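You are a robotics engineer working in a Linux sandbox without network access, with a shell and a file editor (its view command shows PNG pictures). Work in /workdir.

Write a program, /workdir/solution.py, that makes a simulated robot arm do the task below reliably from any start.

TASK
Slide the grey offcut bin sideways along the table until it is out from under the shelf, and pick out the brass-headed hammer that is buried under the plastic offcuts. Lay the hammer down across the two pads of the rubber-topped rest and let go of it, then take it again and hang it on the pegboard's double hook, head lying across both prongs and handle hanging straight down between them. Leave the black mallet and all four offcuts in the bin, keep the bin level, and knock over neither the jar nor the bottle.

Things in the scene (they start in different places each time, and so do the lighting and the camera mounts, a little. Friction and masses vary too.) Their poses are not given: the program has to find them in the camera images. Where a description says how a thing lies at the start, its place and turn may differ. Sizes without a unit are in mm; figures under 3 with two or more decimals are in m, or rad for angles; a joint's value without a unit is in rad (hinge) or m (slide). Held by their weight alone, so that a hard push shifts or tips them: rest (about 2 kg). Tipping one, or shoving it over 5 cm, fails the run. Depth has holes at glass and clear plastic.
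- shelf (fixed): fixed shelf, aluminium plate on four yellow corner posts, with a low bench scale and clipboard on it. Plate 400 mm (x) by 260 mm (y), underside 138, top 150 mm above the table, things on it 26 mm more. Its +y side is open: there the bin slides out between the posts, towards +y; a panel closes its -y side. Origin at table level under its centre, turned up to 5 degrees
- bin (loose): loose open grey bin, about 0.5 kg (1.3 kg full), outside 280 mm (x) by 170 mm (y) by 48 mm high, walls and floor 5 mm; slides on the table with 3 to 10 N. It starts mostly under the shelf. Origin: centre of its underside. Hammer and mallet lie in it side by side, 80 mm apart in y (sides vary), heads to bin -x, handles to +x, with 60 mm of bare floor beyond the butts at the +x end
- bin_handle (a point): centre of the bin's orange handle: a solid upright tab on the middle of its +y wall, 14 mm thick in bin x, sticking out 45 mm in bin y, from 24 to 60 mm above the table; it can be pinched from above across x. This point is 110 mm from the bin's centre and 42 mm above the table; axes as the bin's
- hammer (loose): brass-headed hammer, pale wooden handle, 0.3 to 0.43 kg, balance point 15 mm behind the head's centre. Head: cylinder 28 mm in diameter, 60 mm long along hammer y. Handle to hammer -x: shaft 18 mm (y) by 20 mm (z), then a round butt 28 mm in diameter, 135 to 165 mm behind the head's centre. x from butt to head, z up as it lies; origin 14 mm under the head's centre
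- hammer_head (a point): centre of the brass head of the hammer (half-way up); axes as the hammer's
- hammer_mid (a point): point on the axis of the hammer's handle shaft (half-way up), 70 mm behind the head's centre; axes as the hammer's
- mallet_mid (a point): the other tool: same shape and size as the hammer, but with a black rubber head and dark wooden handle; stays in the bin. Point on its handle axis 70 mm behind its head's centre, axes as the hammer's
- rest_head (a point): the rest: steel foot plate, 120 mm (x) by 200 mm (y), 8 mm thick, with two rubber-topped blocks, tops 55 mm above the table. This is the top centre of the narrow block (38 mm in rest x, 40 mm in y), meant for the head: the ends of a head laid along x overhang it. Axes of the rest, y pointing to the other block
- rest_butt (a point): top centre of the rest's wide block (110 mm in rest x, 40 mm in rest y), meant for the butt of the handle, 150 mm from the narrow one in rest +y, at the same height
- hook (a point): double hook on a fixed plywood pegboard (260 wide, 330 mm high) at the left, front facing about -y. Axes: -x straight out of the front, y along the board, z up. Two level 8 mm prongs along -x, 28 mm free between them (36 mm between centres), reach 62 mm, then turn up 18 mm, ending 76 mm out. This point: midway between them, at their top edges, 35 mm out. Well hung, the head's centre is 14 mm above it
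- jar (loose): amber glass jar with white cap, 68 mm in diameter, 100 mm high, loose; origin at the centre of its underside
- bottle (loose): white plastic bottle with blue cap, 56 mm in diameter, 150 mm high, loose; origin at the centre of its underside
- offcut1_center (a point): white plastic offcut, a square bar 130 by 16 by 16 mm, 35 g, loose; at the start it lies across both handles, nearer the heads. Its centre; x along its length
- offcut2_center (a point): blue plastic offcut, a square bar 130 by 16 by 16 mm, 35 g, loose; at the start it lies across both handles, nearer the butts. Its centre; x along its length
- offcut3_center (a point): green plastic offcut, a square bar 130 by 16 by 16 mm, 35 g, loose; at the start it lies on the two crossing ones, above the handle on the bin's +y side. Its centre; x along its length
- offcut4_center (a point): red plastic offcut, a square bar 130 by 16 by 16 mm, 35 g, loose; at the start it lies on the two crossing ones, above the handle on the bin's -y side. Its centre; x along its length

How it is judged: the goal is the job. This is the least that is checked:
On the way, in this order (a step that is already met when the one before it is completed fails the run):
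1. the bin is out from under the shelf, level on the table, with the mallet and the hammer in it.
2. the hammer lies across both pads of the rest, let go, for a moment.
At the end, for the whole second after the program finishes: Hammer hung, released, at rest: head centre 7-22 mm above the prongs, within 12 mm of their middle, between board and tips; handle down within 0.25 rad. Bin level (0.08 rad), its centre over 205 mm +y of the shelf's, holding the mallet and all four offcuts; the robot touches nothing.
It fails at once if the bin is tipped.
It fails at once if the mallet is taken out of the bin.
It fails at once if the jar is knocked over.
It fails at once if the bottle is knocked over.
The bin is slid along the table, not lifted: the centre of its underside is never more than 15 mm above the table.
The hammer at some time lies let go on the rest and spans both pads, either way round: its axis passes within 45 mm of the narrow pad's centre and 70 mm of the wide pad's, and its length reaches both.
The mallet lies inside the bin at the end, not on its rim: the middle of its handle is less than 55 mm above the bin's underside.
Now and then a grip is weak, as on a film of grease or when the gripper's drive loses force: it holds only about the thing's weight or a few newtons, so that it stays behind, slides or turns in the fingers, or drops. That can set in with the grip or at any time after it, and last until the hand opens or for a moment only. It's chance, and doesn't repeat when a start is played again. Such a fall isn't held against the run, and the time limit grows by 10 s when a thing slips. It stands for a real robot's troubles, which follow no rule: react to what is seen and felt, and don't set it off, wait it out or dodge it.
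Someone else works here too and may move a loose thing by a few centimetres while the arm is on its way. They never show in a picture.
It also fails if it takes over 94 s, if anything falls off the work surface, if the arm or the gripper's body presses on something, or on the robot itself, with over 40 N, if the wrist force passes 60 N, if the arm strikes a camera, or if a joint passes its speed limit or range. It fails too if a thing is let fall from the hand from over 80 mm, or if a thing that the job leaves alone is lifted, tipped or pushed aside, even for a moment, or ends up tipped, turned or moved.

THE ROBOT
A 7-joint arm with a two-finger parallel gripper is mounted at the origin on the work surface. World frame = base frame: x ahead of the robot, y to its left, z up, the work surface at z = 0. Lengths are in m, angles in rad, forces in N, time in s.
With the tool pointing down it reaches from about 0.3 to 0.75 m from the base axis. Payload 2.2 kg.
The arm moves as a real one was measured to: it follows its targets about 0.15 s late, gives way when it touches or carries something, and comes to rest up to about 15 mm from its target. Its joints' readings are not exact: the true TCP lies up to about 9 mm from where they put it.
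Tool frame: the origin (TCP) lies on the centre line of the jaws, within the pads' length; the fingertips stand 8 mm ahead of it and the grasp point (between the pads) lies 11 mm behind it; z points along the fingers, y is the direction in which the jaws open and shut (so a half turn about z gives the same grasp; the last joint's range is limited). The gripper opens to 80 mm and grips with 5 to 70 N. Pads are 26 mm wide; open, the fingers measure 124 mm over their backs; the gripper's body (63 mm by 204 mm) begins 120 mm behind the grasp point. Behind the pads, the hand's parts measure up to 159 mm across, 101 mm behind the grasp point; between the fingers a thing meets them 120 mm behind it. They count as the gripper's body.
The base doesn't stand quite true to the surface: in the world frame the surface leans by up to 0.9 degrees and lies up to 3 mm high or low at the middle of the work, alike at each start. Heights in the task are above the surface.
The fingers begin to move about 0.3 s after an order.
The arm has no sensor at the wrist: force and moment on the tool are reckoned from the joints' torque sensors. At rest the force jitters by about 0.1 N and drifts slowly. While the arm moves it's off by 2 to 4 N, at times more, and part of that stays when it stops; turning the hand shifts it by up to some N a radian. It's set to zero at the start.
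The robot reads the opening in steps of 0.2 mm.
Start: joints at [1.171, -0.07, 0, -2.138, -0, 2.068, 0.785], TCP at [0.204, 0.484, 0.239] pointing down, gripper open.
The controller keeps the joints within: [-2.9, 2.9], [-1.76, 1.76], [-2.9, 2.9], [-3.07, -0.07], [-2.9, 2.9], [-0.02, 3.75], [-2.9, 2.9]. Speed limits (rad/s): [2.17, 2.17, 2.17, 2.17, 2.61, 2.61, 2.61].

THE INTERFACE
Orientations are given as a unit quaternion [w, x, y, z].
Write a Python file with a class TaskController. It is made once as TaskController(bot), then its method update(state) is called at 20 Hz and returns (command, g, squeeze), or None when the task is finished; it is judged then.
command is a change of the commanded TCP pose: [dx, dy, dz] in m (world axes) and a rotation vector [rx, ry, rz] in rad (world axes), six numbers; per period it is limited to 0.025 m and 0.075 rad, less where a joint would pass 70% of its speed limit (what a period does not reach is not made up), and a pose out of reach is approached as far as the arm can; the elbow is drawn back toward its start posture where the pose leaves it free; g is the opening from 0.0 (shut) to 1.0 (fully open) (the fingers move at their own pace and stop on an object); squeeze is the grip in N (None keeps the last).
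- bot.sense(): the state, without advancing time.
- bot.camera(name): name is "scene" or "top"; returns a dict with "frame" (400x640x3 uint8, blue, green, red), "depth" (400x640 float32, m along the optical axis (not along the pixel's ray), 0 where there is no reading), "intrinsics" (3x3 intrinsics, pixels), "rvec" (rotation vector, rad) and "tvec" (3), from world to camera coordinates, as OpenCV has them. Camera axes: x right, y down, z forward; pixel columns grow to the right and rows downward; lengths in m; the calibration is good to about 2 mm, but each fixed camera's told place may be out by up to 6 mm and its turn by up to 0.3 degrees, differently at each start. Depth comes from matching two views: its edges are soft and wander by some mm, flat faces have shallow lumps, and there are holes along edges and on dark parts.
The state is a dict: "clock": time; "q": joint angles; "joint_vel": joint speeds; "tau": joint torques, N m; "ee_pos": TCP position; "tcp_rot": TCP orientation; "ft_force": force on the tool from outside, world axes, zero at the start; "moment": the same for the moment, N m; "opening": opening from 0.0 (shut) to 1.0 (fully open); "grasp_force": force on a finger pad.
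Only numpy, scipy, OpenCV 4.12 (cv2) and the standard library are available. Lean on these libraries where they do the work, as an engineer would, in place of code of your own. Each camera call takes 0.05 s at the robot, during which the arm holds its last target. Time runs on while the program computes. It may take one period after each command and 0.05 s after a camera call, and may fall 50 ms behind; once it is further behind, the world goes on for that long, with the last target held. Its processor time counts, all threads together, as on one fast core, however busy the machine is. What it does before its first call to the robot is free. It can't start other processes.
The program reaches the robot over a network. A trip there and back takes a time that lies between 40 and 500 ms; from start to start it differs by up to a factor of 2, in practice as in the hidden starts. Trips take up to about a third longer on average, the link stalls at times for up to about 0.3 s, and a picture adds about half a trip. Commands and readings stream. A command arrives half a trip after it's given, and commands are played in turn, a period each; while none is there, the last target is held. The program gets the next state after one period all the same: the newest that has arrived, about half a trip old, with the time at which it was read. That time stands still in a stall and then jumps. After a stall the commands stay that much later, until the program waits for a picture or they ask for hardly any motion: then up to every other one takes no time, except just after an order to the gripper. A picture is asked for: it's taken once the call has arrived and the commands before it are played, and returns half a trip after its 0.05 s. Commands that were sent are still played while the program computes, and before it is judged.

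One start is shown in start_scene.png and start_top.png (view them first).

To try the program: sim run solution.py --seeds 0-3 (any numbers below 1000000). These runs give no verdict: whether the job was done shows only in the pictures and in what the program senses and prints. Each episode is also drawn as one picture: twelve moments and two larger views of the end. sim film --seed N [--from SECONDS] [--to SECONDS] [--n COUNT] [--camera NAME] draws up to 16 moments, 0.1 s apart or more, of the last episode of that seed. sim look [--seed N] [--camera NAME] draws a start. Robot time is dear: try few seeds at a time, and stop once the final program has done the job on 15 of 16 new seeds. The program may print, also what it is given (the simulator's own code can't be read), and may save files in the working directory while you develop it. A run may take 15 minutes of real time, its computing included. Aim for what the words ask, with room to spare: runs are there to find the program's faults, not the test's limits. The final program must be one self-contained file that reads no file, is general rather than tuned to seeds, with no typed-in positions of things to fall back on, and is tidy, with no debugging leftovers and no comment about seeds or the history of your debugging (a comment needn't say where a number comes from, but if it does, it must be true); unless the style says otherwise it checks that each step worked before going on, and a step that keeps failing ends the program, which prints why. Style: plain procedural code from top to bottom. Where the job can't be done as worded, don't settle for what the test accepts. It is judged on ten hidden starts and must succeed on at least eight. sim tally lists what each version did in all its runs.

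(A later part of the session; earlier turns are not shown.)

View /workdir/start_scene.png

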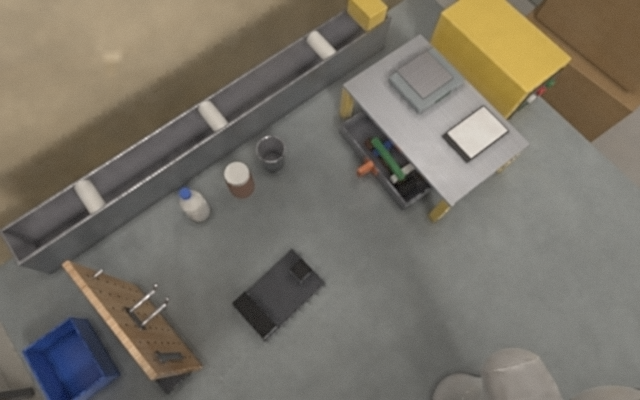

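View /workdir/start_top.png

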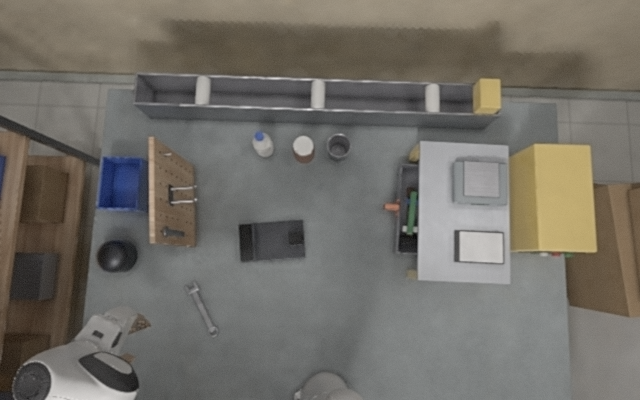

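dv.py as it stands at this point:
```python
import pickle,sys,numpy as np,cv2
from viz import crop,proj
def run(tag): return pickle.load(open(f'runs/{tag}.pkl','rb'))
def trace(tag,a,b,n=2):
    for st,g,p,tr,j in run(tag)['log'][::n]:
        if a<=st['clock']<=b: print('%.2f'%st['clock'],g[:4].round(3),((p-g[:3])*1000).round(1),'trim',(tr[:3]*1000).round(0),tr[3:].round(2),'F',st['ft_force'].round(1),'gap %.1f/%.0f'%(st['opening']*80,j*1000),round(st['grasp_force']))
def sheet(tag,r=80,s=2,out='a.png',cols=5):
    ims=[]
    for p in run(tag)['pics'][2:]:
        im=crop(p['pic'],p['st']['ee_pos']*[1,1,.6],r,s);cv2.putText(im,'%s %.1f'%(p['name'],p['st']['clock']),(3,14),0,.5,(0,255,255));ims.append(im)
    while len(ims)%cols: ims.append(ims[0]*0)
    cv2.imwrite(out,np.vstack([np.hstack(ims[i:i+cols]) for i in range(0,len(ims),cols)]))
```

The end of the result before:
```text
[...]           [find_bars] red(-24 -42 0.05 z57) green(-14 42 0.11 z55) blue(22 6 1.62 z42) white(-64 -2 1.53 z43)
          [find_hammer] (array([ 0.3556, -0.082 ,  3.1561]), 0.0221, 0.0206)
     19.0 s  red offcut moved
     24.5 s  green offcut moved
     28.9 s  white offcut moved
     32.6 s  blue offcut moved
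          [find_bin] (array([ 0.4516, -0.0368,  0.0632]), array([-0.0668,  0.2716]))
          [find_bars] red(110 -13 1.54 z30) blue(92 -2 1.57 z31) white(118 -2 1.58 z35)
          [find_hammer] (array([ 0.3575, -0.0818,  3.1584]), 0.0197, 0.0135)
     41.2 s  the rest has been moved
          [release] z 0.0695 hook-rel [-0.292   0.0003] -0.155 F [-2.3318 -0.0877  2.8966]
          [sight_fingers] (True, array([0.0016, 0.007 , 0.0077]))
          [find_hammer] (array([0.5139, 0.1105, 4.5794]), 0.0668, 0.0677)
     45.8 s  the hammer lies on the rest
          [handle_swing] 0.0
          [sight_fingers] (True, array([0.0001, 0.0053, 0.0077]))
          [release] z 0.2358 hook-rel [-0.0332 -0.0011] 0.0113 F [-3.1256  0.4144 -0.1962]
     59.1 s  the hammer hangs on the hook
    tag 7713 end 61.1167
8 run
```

```bash
cd /workdir; python3 -c "
from dv import *
trace('8601',11.4,12.6,1);print();trace('8601',15.1,16.2,1);print();trace('5146',17.4,18.5,2);print();trace('7713',11.7,12.8,2);print();trace('3287',6.2,7.5,2)
o=[]
for t in ('5398','8601','8880','5383','5146','3287','8736','7713'):
  P=run(t)['pics'];top=[p for p in P if p['name']=='top'];o.append(np.vstack([crop(top[2]['pic'],top[2]['st']['ee_pos']+[0,-.11,0],50,4),crop(top[-1]['pic'],top[-1]['st']['ee_pos']*[1,1,0]+[.03,-.17,.04],50,4)]))
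cv2.imwrite('a.png',np.vstack([np.hstack(o[:4]),np.hstack(o[4:])]))
"
```

View /workdir/a.png

```text
11.44 [ 0.429 -0.069  0.057 -0.078] [0.8 1.  2.6] trim [ 3. -4.  3.] [ 0.02 -0.02 -0.01] F [-0.7 -1.2 -2.4] gap 40.0/0 0
11.49 [ 0.429 -0.069  0.057 -0.078] [1.2 0.9 2.8] trim [ 3. -4.  3.] [ 0.02 -0.02 -0.01] F [-1.1 -1.3 -2. ] gap 40.0/0 0
11.54 [ 0.429 -0.069  0.057 -0.078] [1.4 0.9 2.8] trim [ 3. -4.  3.] [ 0.02 -0.02 -0.01] F [-0.9 -1.5 -1.9] gap 40.0/0 0
11.59 [ 0.429 -0.069  0.057 -0.078] [1.5 0.9 2.8] trim [ 3. -4.  3.] [ 0.02 -0.02 -0.01] F [-1.1 -1.4 -1.9] gap 39.0/0 0
11.64 [ 0.429 -0.069  0.057 -0.078] [1.5 0.9 2.9] trim [ 3. -4.  3.] [ 0.02 -0.02 -0.01] F [-1.1 -1.2 -1.9] gap 35.4/0 0
11.69 [ 0.429 -0.069  0.057 -0.078] [1.6 1.  2.9] trim [ 3. -4.  3.] [ 0.02 -0.02 -0.01] F [-1.  -1.2 -2.1] gap 30.8/0 0
11.74 [ 0.429 -0.069  0.057 -0.078] [1.6 1.1 2.9] trim [ 3. -4.  3.] [ 0.02 -0.02 -0.01] F [-1.1 -1.1 -2. ] gap 26.0/0 0
11.79 [ 0.429 -0.069  0.057 -0.078] [1.6 1.2 2.9] trim [ 3. -4.  3.] [ 0.02 -0.02 -0.01] F [-1.  -1.6 -1.9] gap 21.1/0 0
11.84 [ 0.429 -0.069  0.057 -0.078] [1.6 1.3 2.9] trim [ 3. -4.  3.] [ 0.02 -0.02 -0.01] F [-1.1 -1.  -2.1] gap 16.1/0 0
11.89 [ 0.429 -0.069  0.057 -0.078] [1.7 1.3 2.9] trim [ 3. -4.  3.] [ 0.02 -0.02 -0.01] F [-1.2 -1.4 -1.4] gap 13.7/0 25
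11.94 [ 0.429 -0.069  0.057 -0.078] [1.7 1.3 2.9] trim [ 3. -4.  3.] [ 0.02 -0.02 -0.01] F [-1.4 -1.1 -1.2] gap 13.7/0 25
11.99 [ 0.429 -0.069  0.059 -0.078] [1.7 1.3 0.4] trim [ 2. -4.  3.] [ 0.02 -0.02 -0.01] F [-1.  -1.4 -1.2] gap 13.7/0 25
12.04 [ 0.429 -0.069  0.064 -0.078] [ 1.7  1.3 -4.6] trim [ 2. -4.  3.] [ 0.01 -0.02 -0.01] F [-1.2 -1.3 -1.3] gap 13.3/0 19
12.09 [ 0.429 -0.069  0.071 -0.075] [  1.5   1.4 -11.6] trim [ 2. -4.  3.] [ 0.01 -0.02 -0.01] F [-1.  -1.3 -1.7] gap 15.3/0 4
12.14 [ 0.43  -0.069  0.078 -0.06 ] [  0.2   1.7 -18.6] trim [ 2. -4.  3.] [ 0.01 -0.02 -0.01] F [-0.9 -1.3 -2. ] gap 15.5/0 2
12.19 [ 0.433 -0.07   0.085 -0.031] [ -2.1   2.3 -25.7] trim [ 2. -4.  3.] [ 0.01 -0.02 -0.01] F [-0.7 -1.5 -1.7] gap 15.5/0 2
12.24 [ 0.436 -0.071  0.09   0.011] [ -5.3   3.3 -30.1] trim [ 2. -4.  3.] [ 0.01 -0.03 -0.01] F [-1.  -1.7 -2.8] gap 15.5/0 2
12.29 [ 0.44  -0.072  0.092  0.065] [ -9.2   4.6 -31.1] trim [ 1. -4.  3.] [ 0.01 -0.03 -0.01] F [-0.4 -1.5 -3.4] gap 15.5/0 2
12.34 [ 0.445 -0.073  0.092  0.13 ] [-13.5   5.8 -28.4] trim [ 1. -4.  3.] [ 0.01 -0.03 -0.01] F [-1.1 -1.7 -3.3] gap 15.5/0 2
12.39 [ 0.451 -0.075  0.092  0.195] [-17.    6.9 -23.2] trim [ 0. -4.  3.] [ 0.01 -0.03 -0.01] F [-0.5 -1.6 -2.1] gap 14.7/0 2
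12.44 [ 0.456 -0.076  0.092  0.26 ] [-19.7   7.9 -16.1] trim [ 0. -4.  4.] [ 0.01 -0.03 -0.01] F [-0.9 -0.6 -2.7] gap 7.4/0 0
12.49 [ 0.439 -0.069  0.087  0.26 ] [-0.   0.  -3.5] trim [ 0. -4.  4.] [ 0.01 -0.03  0.  ] F [-0.7 -0.  -1.6] gap 2.6/0 0
12.54 [ 0.439 -0.069  0.094  0.26 ] [ 3.3 -0.9 -3.5] trim [-0. -4.  3.] [ 0.01 -0.03  0.01] F [-0.1 -1.  -1.1] gap 0.8/0 0
12.59 [ 0.439 -0.069  0.105  0.26 ] [ 6.5 -1.9 -9. ] trim [-1. -4.  3.] [ 0.01 -0.03  0.02] F [-0.  -0.9 -1.3] gap 0.4/0 0

15.14 [ 0.429 -0.068  0.056 -0.035] [ 0.   0.6 -1.9] trim [ 4. -1. -2.] [ 0.   -0.04  0.01] F [-0.4 -2.1 -1.2] gap 40.0/0 0
15.19 [ 0.429 -0.068  0.056 -0.035] [ 0.6  0.6 -1.6] trim [ 4. -1. -2.] [ 0.   -0.04  0.01] F [ 0.3 -1.9 -1.1] gap 39.0/0 0
15.24 [ 0.429 -0.068  0.056 -0.035] [ 0.9  0.6 -1.4] trim [ 4. -1. -2.] [ 0.   -0.04  0.01] F [-0.3 -2.  -0.4] gap 35.4/0 0
15.29 [ 0.429 -0.068  0.056 -0.035] [ 1.   0.6 -1.4] trim [ 4. -1. -2.] [ 0.   -0.04  0.01] F [-0.2 -1.9 -0.6] gap 30.8/0 0
15.34 [ 0.429 -0.068  0.056 -0.035] [ 1.   0.7 -1.4] trim [ 4. -1. -2.] [ 0.   -0.04  0.01] F [-0.2 -1.9 -0.4] gap 26.0/0 0
15.39 [ 0.429 -0.068  0.056 -0.035] [ 1.   0.8 -1.4] trim [ 4. -1. -2.] [ 0.   -0.04  0.01] F [-0.1 -2.  -0.6] gap 21.1/0 0
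15.44 [ 0.429 -0.068  0.056 -0.035] [ 1.   0.9 -1.4] trim [ 4. -1. -2.] [ 0.   -0.04  0.01] F [-0.2 -2.6 -1.1] gap 16.1/0 0
15.49 [ 0.429 -0.068  0.056 -0.035] [ 1.   0.9 -1.4] trim [ 4. -1. -2.] [ 0.   -0.04  0.01] F [-0.1 -2.4 -1.2] gap 13.5/0 25
15.54 [ 0.429 -0.068  0.056 -0.035] [ 1.   0.9 -1.4] trim [ 4. -1. -2.] [ 0.   -0.04  0.01] F [ 0.1 -2.4 -1. ] gap 13.5/0 25
15.59 [ 0.429 -0.068  0.059 -0.035] [ 1.   1.  -3.9] trim [ 3. -2. -2.] [ 0.   -0.04  0.01] F [-0.1 -2.5 -1. ] gap 13.5/0 25
15.64 [ 0.429 -0.068  0.064 -0.035] [ 1.   1.  -8.9] trim [ 3. -2. -2.] [ 0.   -0.04  0.01] F [ 0.2 -2.1 -0.9] gap 13.9/0 19
15.69 [ 0.429 -0.068  0.071 -0.032] [  0.8   1.1 -15.9] trim [ 3. -2. -2.] [ 0.   -0.04  0.  ] F [ 0.3 -2.1 -0.9] gap 15.5/0 3
15.74 [ 0.431 -0.068  0.078 -0.017] [ -0.4   1.5 -22.9] trim [ 3. -2. -2.] [ 0.   -0.04  0.  ] F [ 0.7 -2.1 -1.1] gap 15.7/0 1
15.79 [ 0.433 -0.069  0.085  0.012] [ -2.7   2.2 -29.9] trim [ 3. -2. -2.] [-0.   -0.04  0.  ] F [ 0.7 -2.2 -0.8] gap 15.7/0 1
15.84 [ 0.436 -0.069  0.089  0.053] [ -6.1   3.2 -34.3] trim [ 3. -2. -2.] [-0.   -0.04  0.  ] F [ 1.  -2.3 -1.3] gap 15.7/0 1
15.89 [ 0.441 -0.071  0.091  0.108] [-10.6   4.5 -35.5] trim [ 3. -2. -1.] [-0.   -0.04  0.  ] F [-0.2 -2.6 -2.6] gap 15.7/0 1
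15.94 [ 0.446 -0.072  0.091  0.173] [-14.8   6.2 -32.6] trim [ 2. -2. -1.] [-0.   -0.04  0.  ] F [-0.7 -2.2 -2.6] gap 15.7/0 1
15.99 [ 0.451 -0.074  0.091  0.238] [-17.7   7.8 -27.2] trim [ 2. -2. -1.] [-0.   -0.04  0.  ] F [-0.6 -2.3 -3.6] gap 15.7/0 1
16.04 [ 0.457 -0.075  0.091  0.303] [-19.5   9.3 -19.8] trim [ 1. -2.  0.] [-0.   -0.04  0.  ] F [-1.  -2.6 -2.9] gap 14.1/0 0
16.09 [ 0.441 -0.066  0.083  0.303] [-0.   0.  -3.5] trim [ 1. -2.  0.] [-0.   -0.04  0.02] F [-0.7 -1.5 -1.5] gap 5.4/0 0
16.14 [ 0.441 -0.066  0.09   0.303] [ 3.7 -0.5 -3.6] trim [ 1. -2. -0.] [-0.   -0.04  0.03] F [-1.2 -1.9  0.1] gap 1.8/0 0
16.19 [ 0.441 -0.066  0.1    0.303] [ 7.2 -1.1 -9.2] trim [-0. -2. -1.] [-0.   -0.04  0.04] F [ 0.1 -1.9  0.3] gap 0.6/0 0

17.47 [ 0.453 -0.131  0.053 -0.023] [-1.5  0.8  2.8] trim [ 0. -1.  4.] [ 0.   -0.01 -0.  ] F [ 0.4 -1.5 -0.1] gap 33.2/0 0
17.57 [ 0.453 -0.131  0.053 -0.023] [-1.4  1.   2.8] trim [ 0. -1.  4.] [ 0.   -0.01 -0.  ] F [ 0.4 -1.3 -0.1] gap 23.7/0 0
17.67 [ 0.453 -0.131  0.053 -0.023] [-1.4  1.   2.7] trim [ 0. -1.  4.] [ 0.   -0.01 -0.  ] F [ 0.2 -1.4  0. ] gap 13.9/0 24
17.77 [ 0.453 -0.131  0.055 -0.023] [-1.4  1.   0.2] trim [ 0. -1.  3.] [ 0.   -0.01 -0.  ] F [ 0.  -1.1  1. ] gap 13.7/0 25
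17.87 [ 0.453 -0.131  0.067 -0.02 ] [ -1.6   0.9 -11.8] trim [ 1. -1.  3.] [ 0.   -0.02 -0.  ] F [ 0.1 -1.6 -0.1] gap 15.1/0 8
17.97 [ 0.457 -0.13   0.081  0.024] [ -4.7  -0.1 -25.8] trim [ 1. -1.  3.] [-0.   -0.02 -0.  ] F [ 0.3 -1.5 -0.3] gap 15.7/0 1
18.07 [ 0.464 -0.128  0.088  0.12 ] [-11.7  -2.4 -32.3] trim [ 1. -2.  3.] [-0.   -0.02 -0.  ] F [ 0.1 -1.6 -0.3] gap 15.7/0 1
18.17 [ 0.473 -0.125  0.088  0.25 ] [-20.7  -5.5 -31.4] trim [ 0. -2.  3.] [-0.   -0.02 -0.  ] F [-0.7 -1.9 -1.5] gap 15.7/0 1
18.27 [ 0.483 -0.121  0.088  0.38 ] [-26.5  -8.8 -23.2] trim [-1. -2.  7.] [-0.   -0.02 -0.  ] F [-0.2 -2.6 -1.4] gap 15.7/0 1
18.37 [ 0.463 -0.129  0.083  0.445] [-0.   0.  -3.5] trim [-1. -2.  8.] [ 0.   -0.02  0.02] F [ 0.1 -1.8  0.2] gap 5.4/0 0
18.47 [ 0.463 -0.129  0.1    0.445] [ 6.7  3.5 -9.6] trim [-2. -3.  7.] [ 0.   -0.02  0.05] F [-0.2 -2.7  1.7] gap 0.6/0 0

11.78 [ 0.429 -0.08   0.055  0.064] [ 0.3 -0.   1.1] trim [ 2. -1.  2.] [ 0.   -0.01 -0.01] F [-2.4 -2.3 -1.6] gap 37.8/0 0
11.88 [ 0.429 -0.08   0.055  0.064] [ 0.4 -0.2  1.2] trim [ 2. -1.  2.] [ 0.   -0.01 -0.01] F [-2.5 -1.9 -1.9] gap 29.2/0 0
11.98 [ 0.429 -0.08   0.055  0.064] [ 0.4 -0.1  1.2] trim [ 2. -1.  2.] [ 0.   -0.01 -0.01] F [-2.2 -1.8 -1.8] gap 19.5/0 0
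12.08 [ 0.429 -0.08   0.055  0.064] [ 0.4 -0.1  1.2] trim [ 2. -1.  2.] [ 0.   -0.01 -0.01] F [-2.6 -2.3 -1.7] gap 13.7/0 25
12.18 [ 0.429 -0.08   0.058  0.064] [ 0.4 -0.1 -1.3] trim [ 2. -1.  2.] [ 0.   -0.01 -0.01] F [-2.6 -1.9 -1.3] gap 13.7/0 25
12.28 [ 0.429 -0.08   0.07   0.066] [  0.2  -0.2 -13.2] trim [ 2. -1.  2.] [ 0.   -0.01 -0.01] F [-2.2 -2.2 -1.7] gap 15.7/0 2
12.38 [ 0.433 -0.079  0.084  0.11 ] [ -3.6  -1.6 -27.3] trim [ 2. -1.  2.] [ 0.   -0.01 -0.01] F [-2.1 -2.4 -1.6] gap 15.7/0 1
12.48 [ 0.441 -0.076  0.09   0.207] [-11.5  -4.2 -32.1] trim [ 1. -1.  2.] [ 0.   -0.01 -0.01] F [-3.4 -2.3 -2.5] gap 15.7/0 1
12.58 [ 0.452 -0.072  0.09   0.337] [-18.2  -7.2 -22.2] trim [ 0. -1.  3.] [ 0.   -0.01 -0.01] F [-1.2 -1.8 -2. ] gap 15.5/0 1
12.68 [ 0.442 -0.076  0.087  0.402] [ 0.   0.  -3.5] trim [ 0. -1.  4.] [ 0.   -0.01  0.  ] F [-0.8 -1.9 -0.5] gap 3.2/0 0
12.78 [ 0.442 -0.076  0.104  0.402] [  7.4   2.4 -10.6] trim [-1. -2.  3.] [ 0.   -0.01  0.02] F [-3.1 -2.1 -0.6] gap 0.4/0 0

6.23 [ 0.596 -0.115  0.042  1.534] [ 3.5  1.6 -0.3] trim [3. 2. 2.] [ 0.01  0.   -0.01] F [-0.6  0.8 -0.2] gap 57.8/0 0
6.33 [ 0.596 -0.115  0.042  1.534] [ 3.2  1.7 -0.6] trim [3. 2. 2.] [ 0.01  0.   -0.01] F [-0.6  0.9  0.4] gap 49.3/0 0
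6.43 [ 0.596 -0.115  0.042  1.534] [ 3.2  1.7 -0.7] trim [3. 2. 2.] [ 0.01  0.   -0.01] F [-0.6  0.8  0.7] gap 39.6/0 0
6.53 [ 0.596 -0.115  0.042  1.534] [ 3.2  1.8 -0.8] trim [3. 2. 2.] [ 0.01  0.   -0.01] F [-0.6  0.7  0.8] gap 29.6/0 0
6.63 [ 0.596 -0.115  0.042  1.534] [ 2.5  1.9 -1. ] trim [3. 2. 2.] [ 0.01  0.   -0.01] F [-0.5  0.8  2.1] gap 19.7/0 1
6.73 [ 0.596 -0.115  0.042  1.534] [ 1.6  1.8 -1.3] trim [3. 2. 2.] [ 0.01  0.   -0.01] F [2.5 1.  1.2] gap 11.9/0 60
6.83 [ 0.596 -0.113  0.042  1.534] [ 1.7  0.3 -1.4] trim [2. 2. 2.] [ 0.01  0.   -0.01] F [0.7 1.1 1.5] gap 11.9/0 60
6.93 [ 0.595 -0.106  0.042  1.534] [ 2.5 -7.1 -1.4] trim [2. 2. 2.] [ 0.01  0.   -0.01] F [1.1 0.8 2.3] gap 12.9/0 16
7.03 [ 0.594 -0.092  0.042  1.534] [  3.7 -20.4  -1.5] trim [2. 2. 2.] [ 0.01  0.   -0.01] F [ 1.1 -0.1  1.3] gap 13.1/0 12
7.13 [ 0.592 -0.077  0.042  1.534] [  5.2 -32.8  -1.9] trim [2. 2. 2.] [ 0.01  0.   -0.01] F [ 1.2 -1.7  1.2] gap 13.1/0 12
7.23 [ 0.591 -0.062  0.042  1.534] [  6.9 -38.   -3.3] trim [1. 2. 2.] [ 0.01  0.   -0.01] F [-0.2 -1.9  1.4] gap 13.1/0 12
7.33 [ 0.589 -0.047  0.042  1.534] [  8.7 -37.1  -4.9] trim [1. 2. 2.] [ 0.01  0.   -0.01] F [ 1.8 -1.2 -0.4] gap 11.7/0 12
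7.43 [ 0.598 -0.075  0.036  1.534] [-4.5 27.5 -2.1] trim [1. 2. 2.] [ 0.01  0.   -0.01] F [1.6 0.  0.3] gap 2.0/40 0
```

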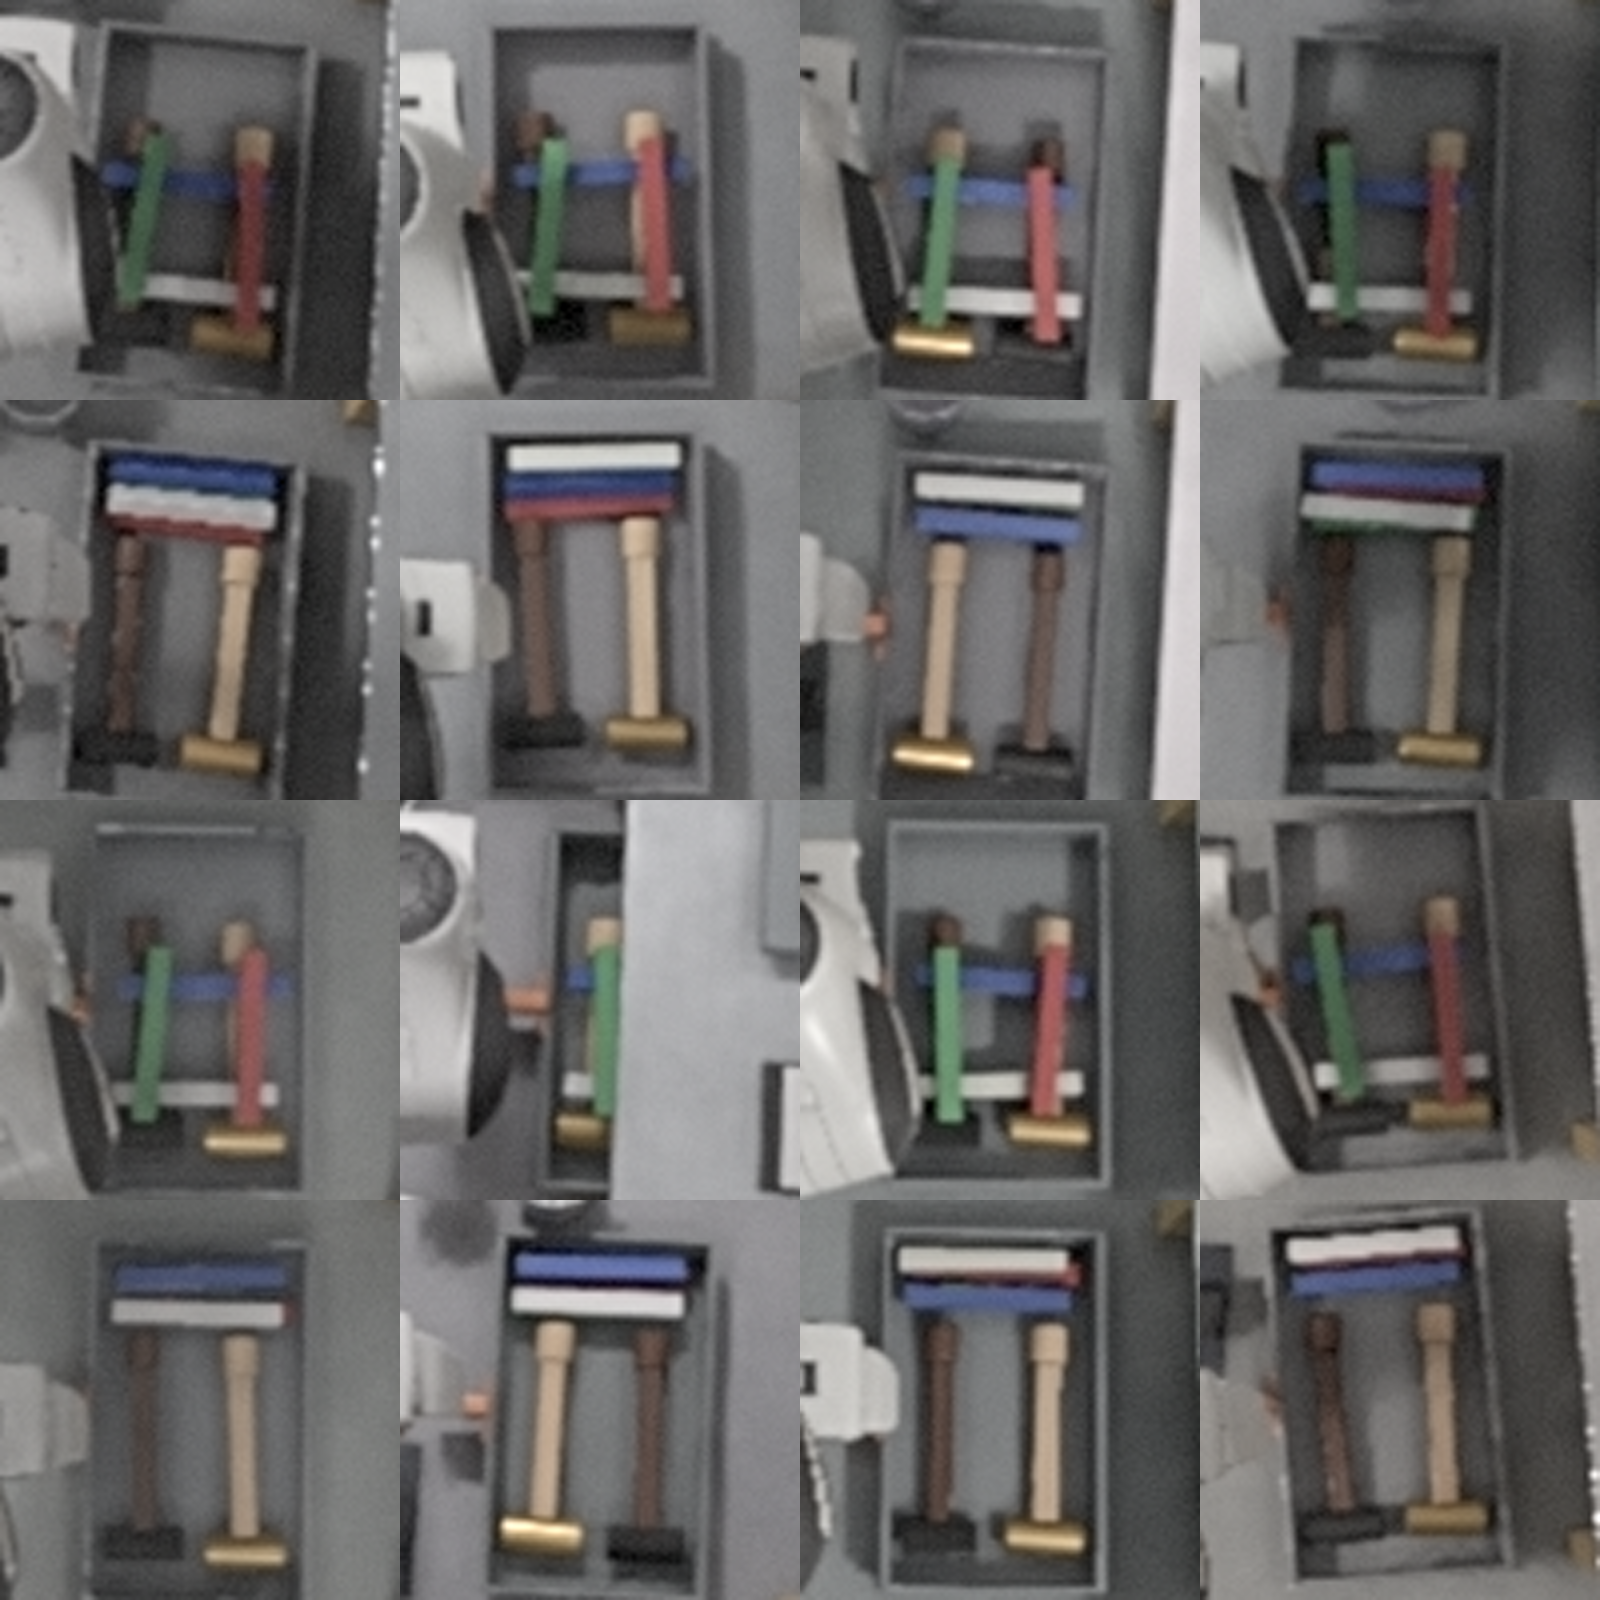

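```bash
cd /workdir; cat > t10.py <<'E'
from dv import *
import sys
exec(open('solution.py').read())
o=[]
for t in sys.argv[1:]:
  d=run(t);robot.level=d['level'];P=d['pics'];V=[]
  sc=[p for p in P if p['name']=='scene']
  for p in (sc[0],sc[-2],sc[-1]):
    robot.state=p['st'];robot.offset=p['offset'];V.append(make_view(p['pic'],d['mounts']['scene']))
    if len(V)==1: hook,hz=find_hook(V[0])
  last=d['log'][-1][1]
  col=[]
  for v,z,rng in ((V[0],.222,(0,100)),(V[1],sc[-2]['goal'][2]+.0035,(70,170)),(V[2],.240,(0,100))):
    out,side=np.mgrid[rng[0]:rng[1]:.5,-50:50:.5]*.001
    im=sample(v,v.bgr,np.dstack([to_table(hook,np.dstack([-out,-side])),np.full(out.shape,z)]));im=cv2.convertScaleAbs(im,alpha=1.7)
    for s in ((-18,18) if z==.222 else (-30,30)): im[::4,100+2*s]=(0,0,255)
    col.append(im)
  o.append(np.vstack(col))
cv2.imwrite('a.png',np.hstack(o))
E
python3 t10.py 5398 8601 8880 5383 5146 3287 8736 7713
```

View /workdir/a.png

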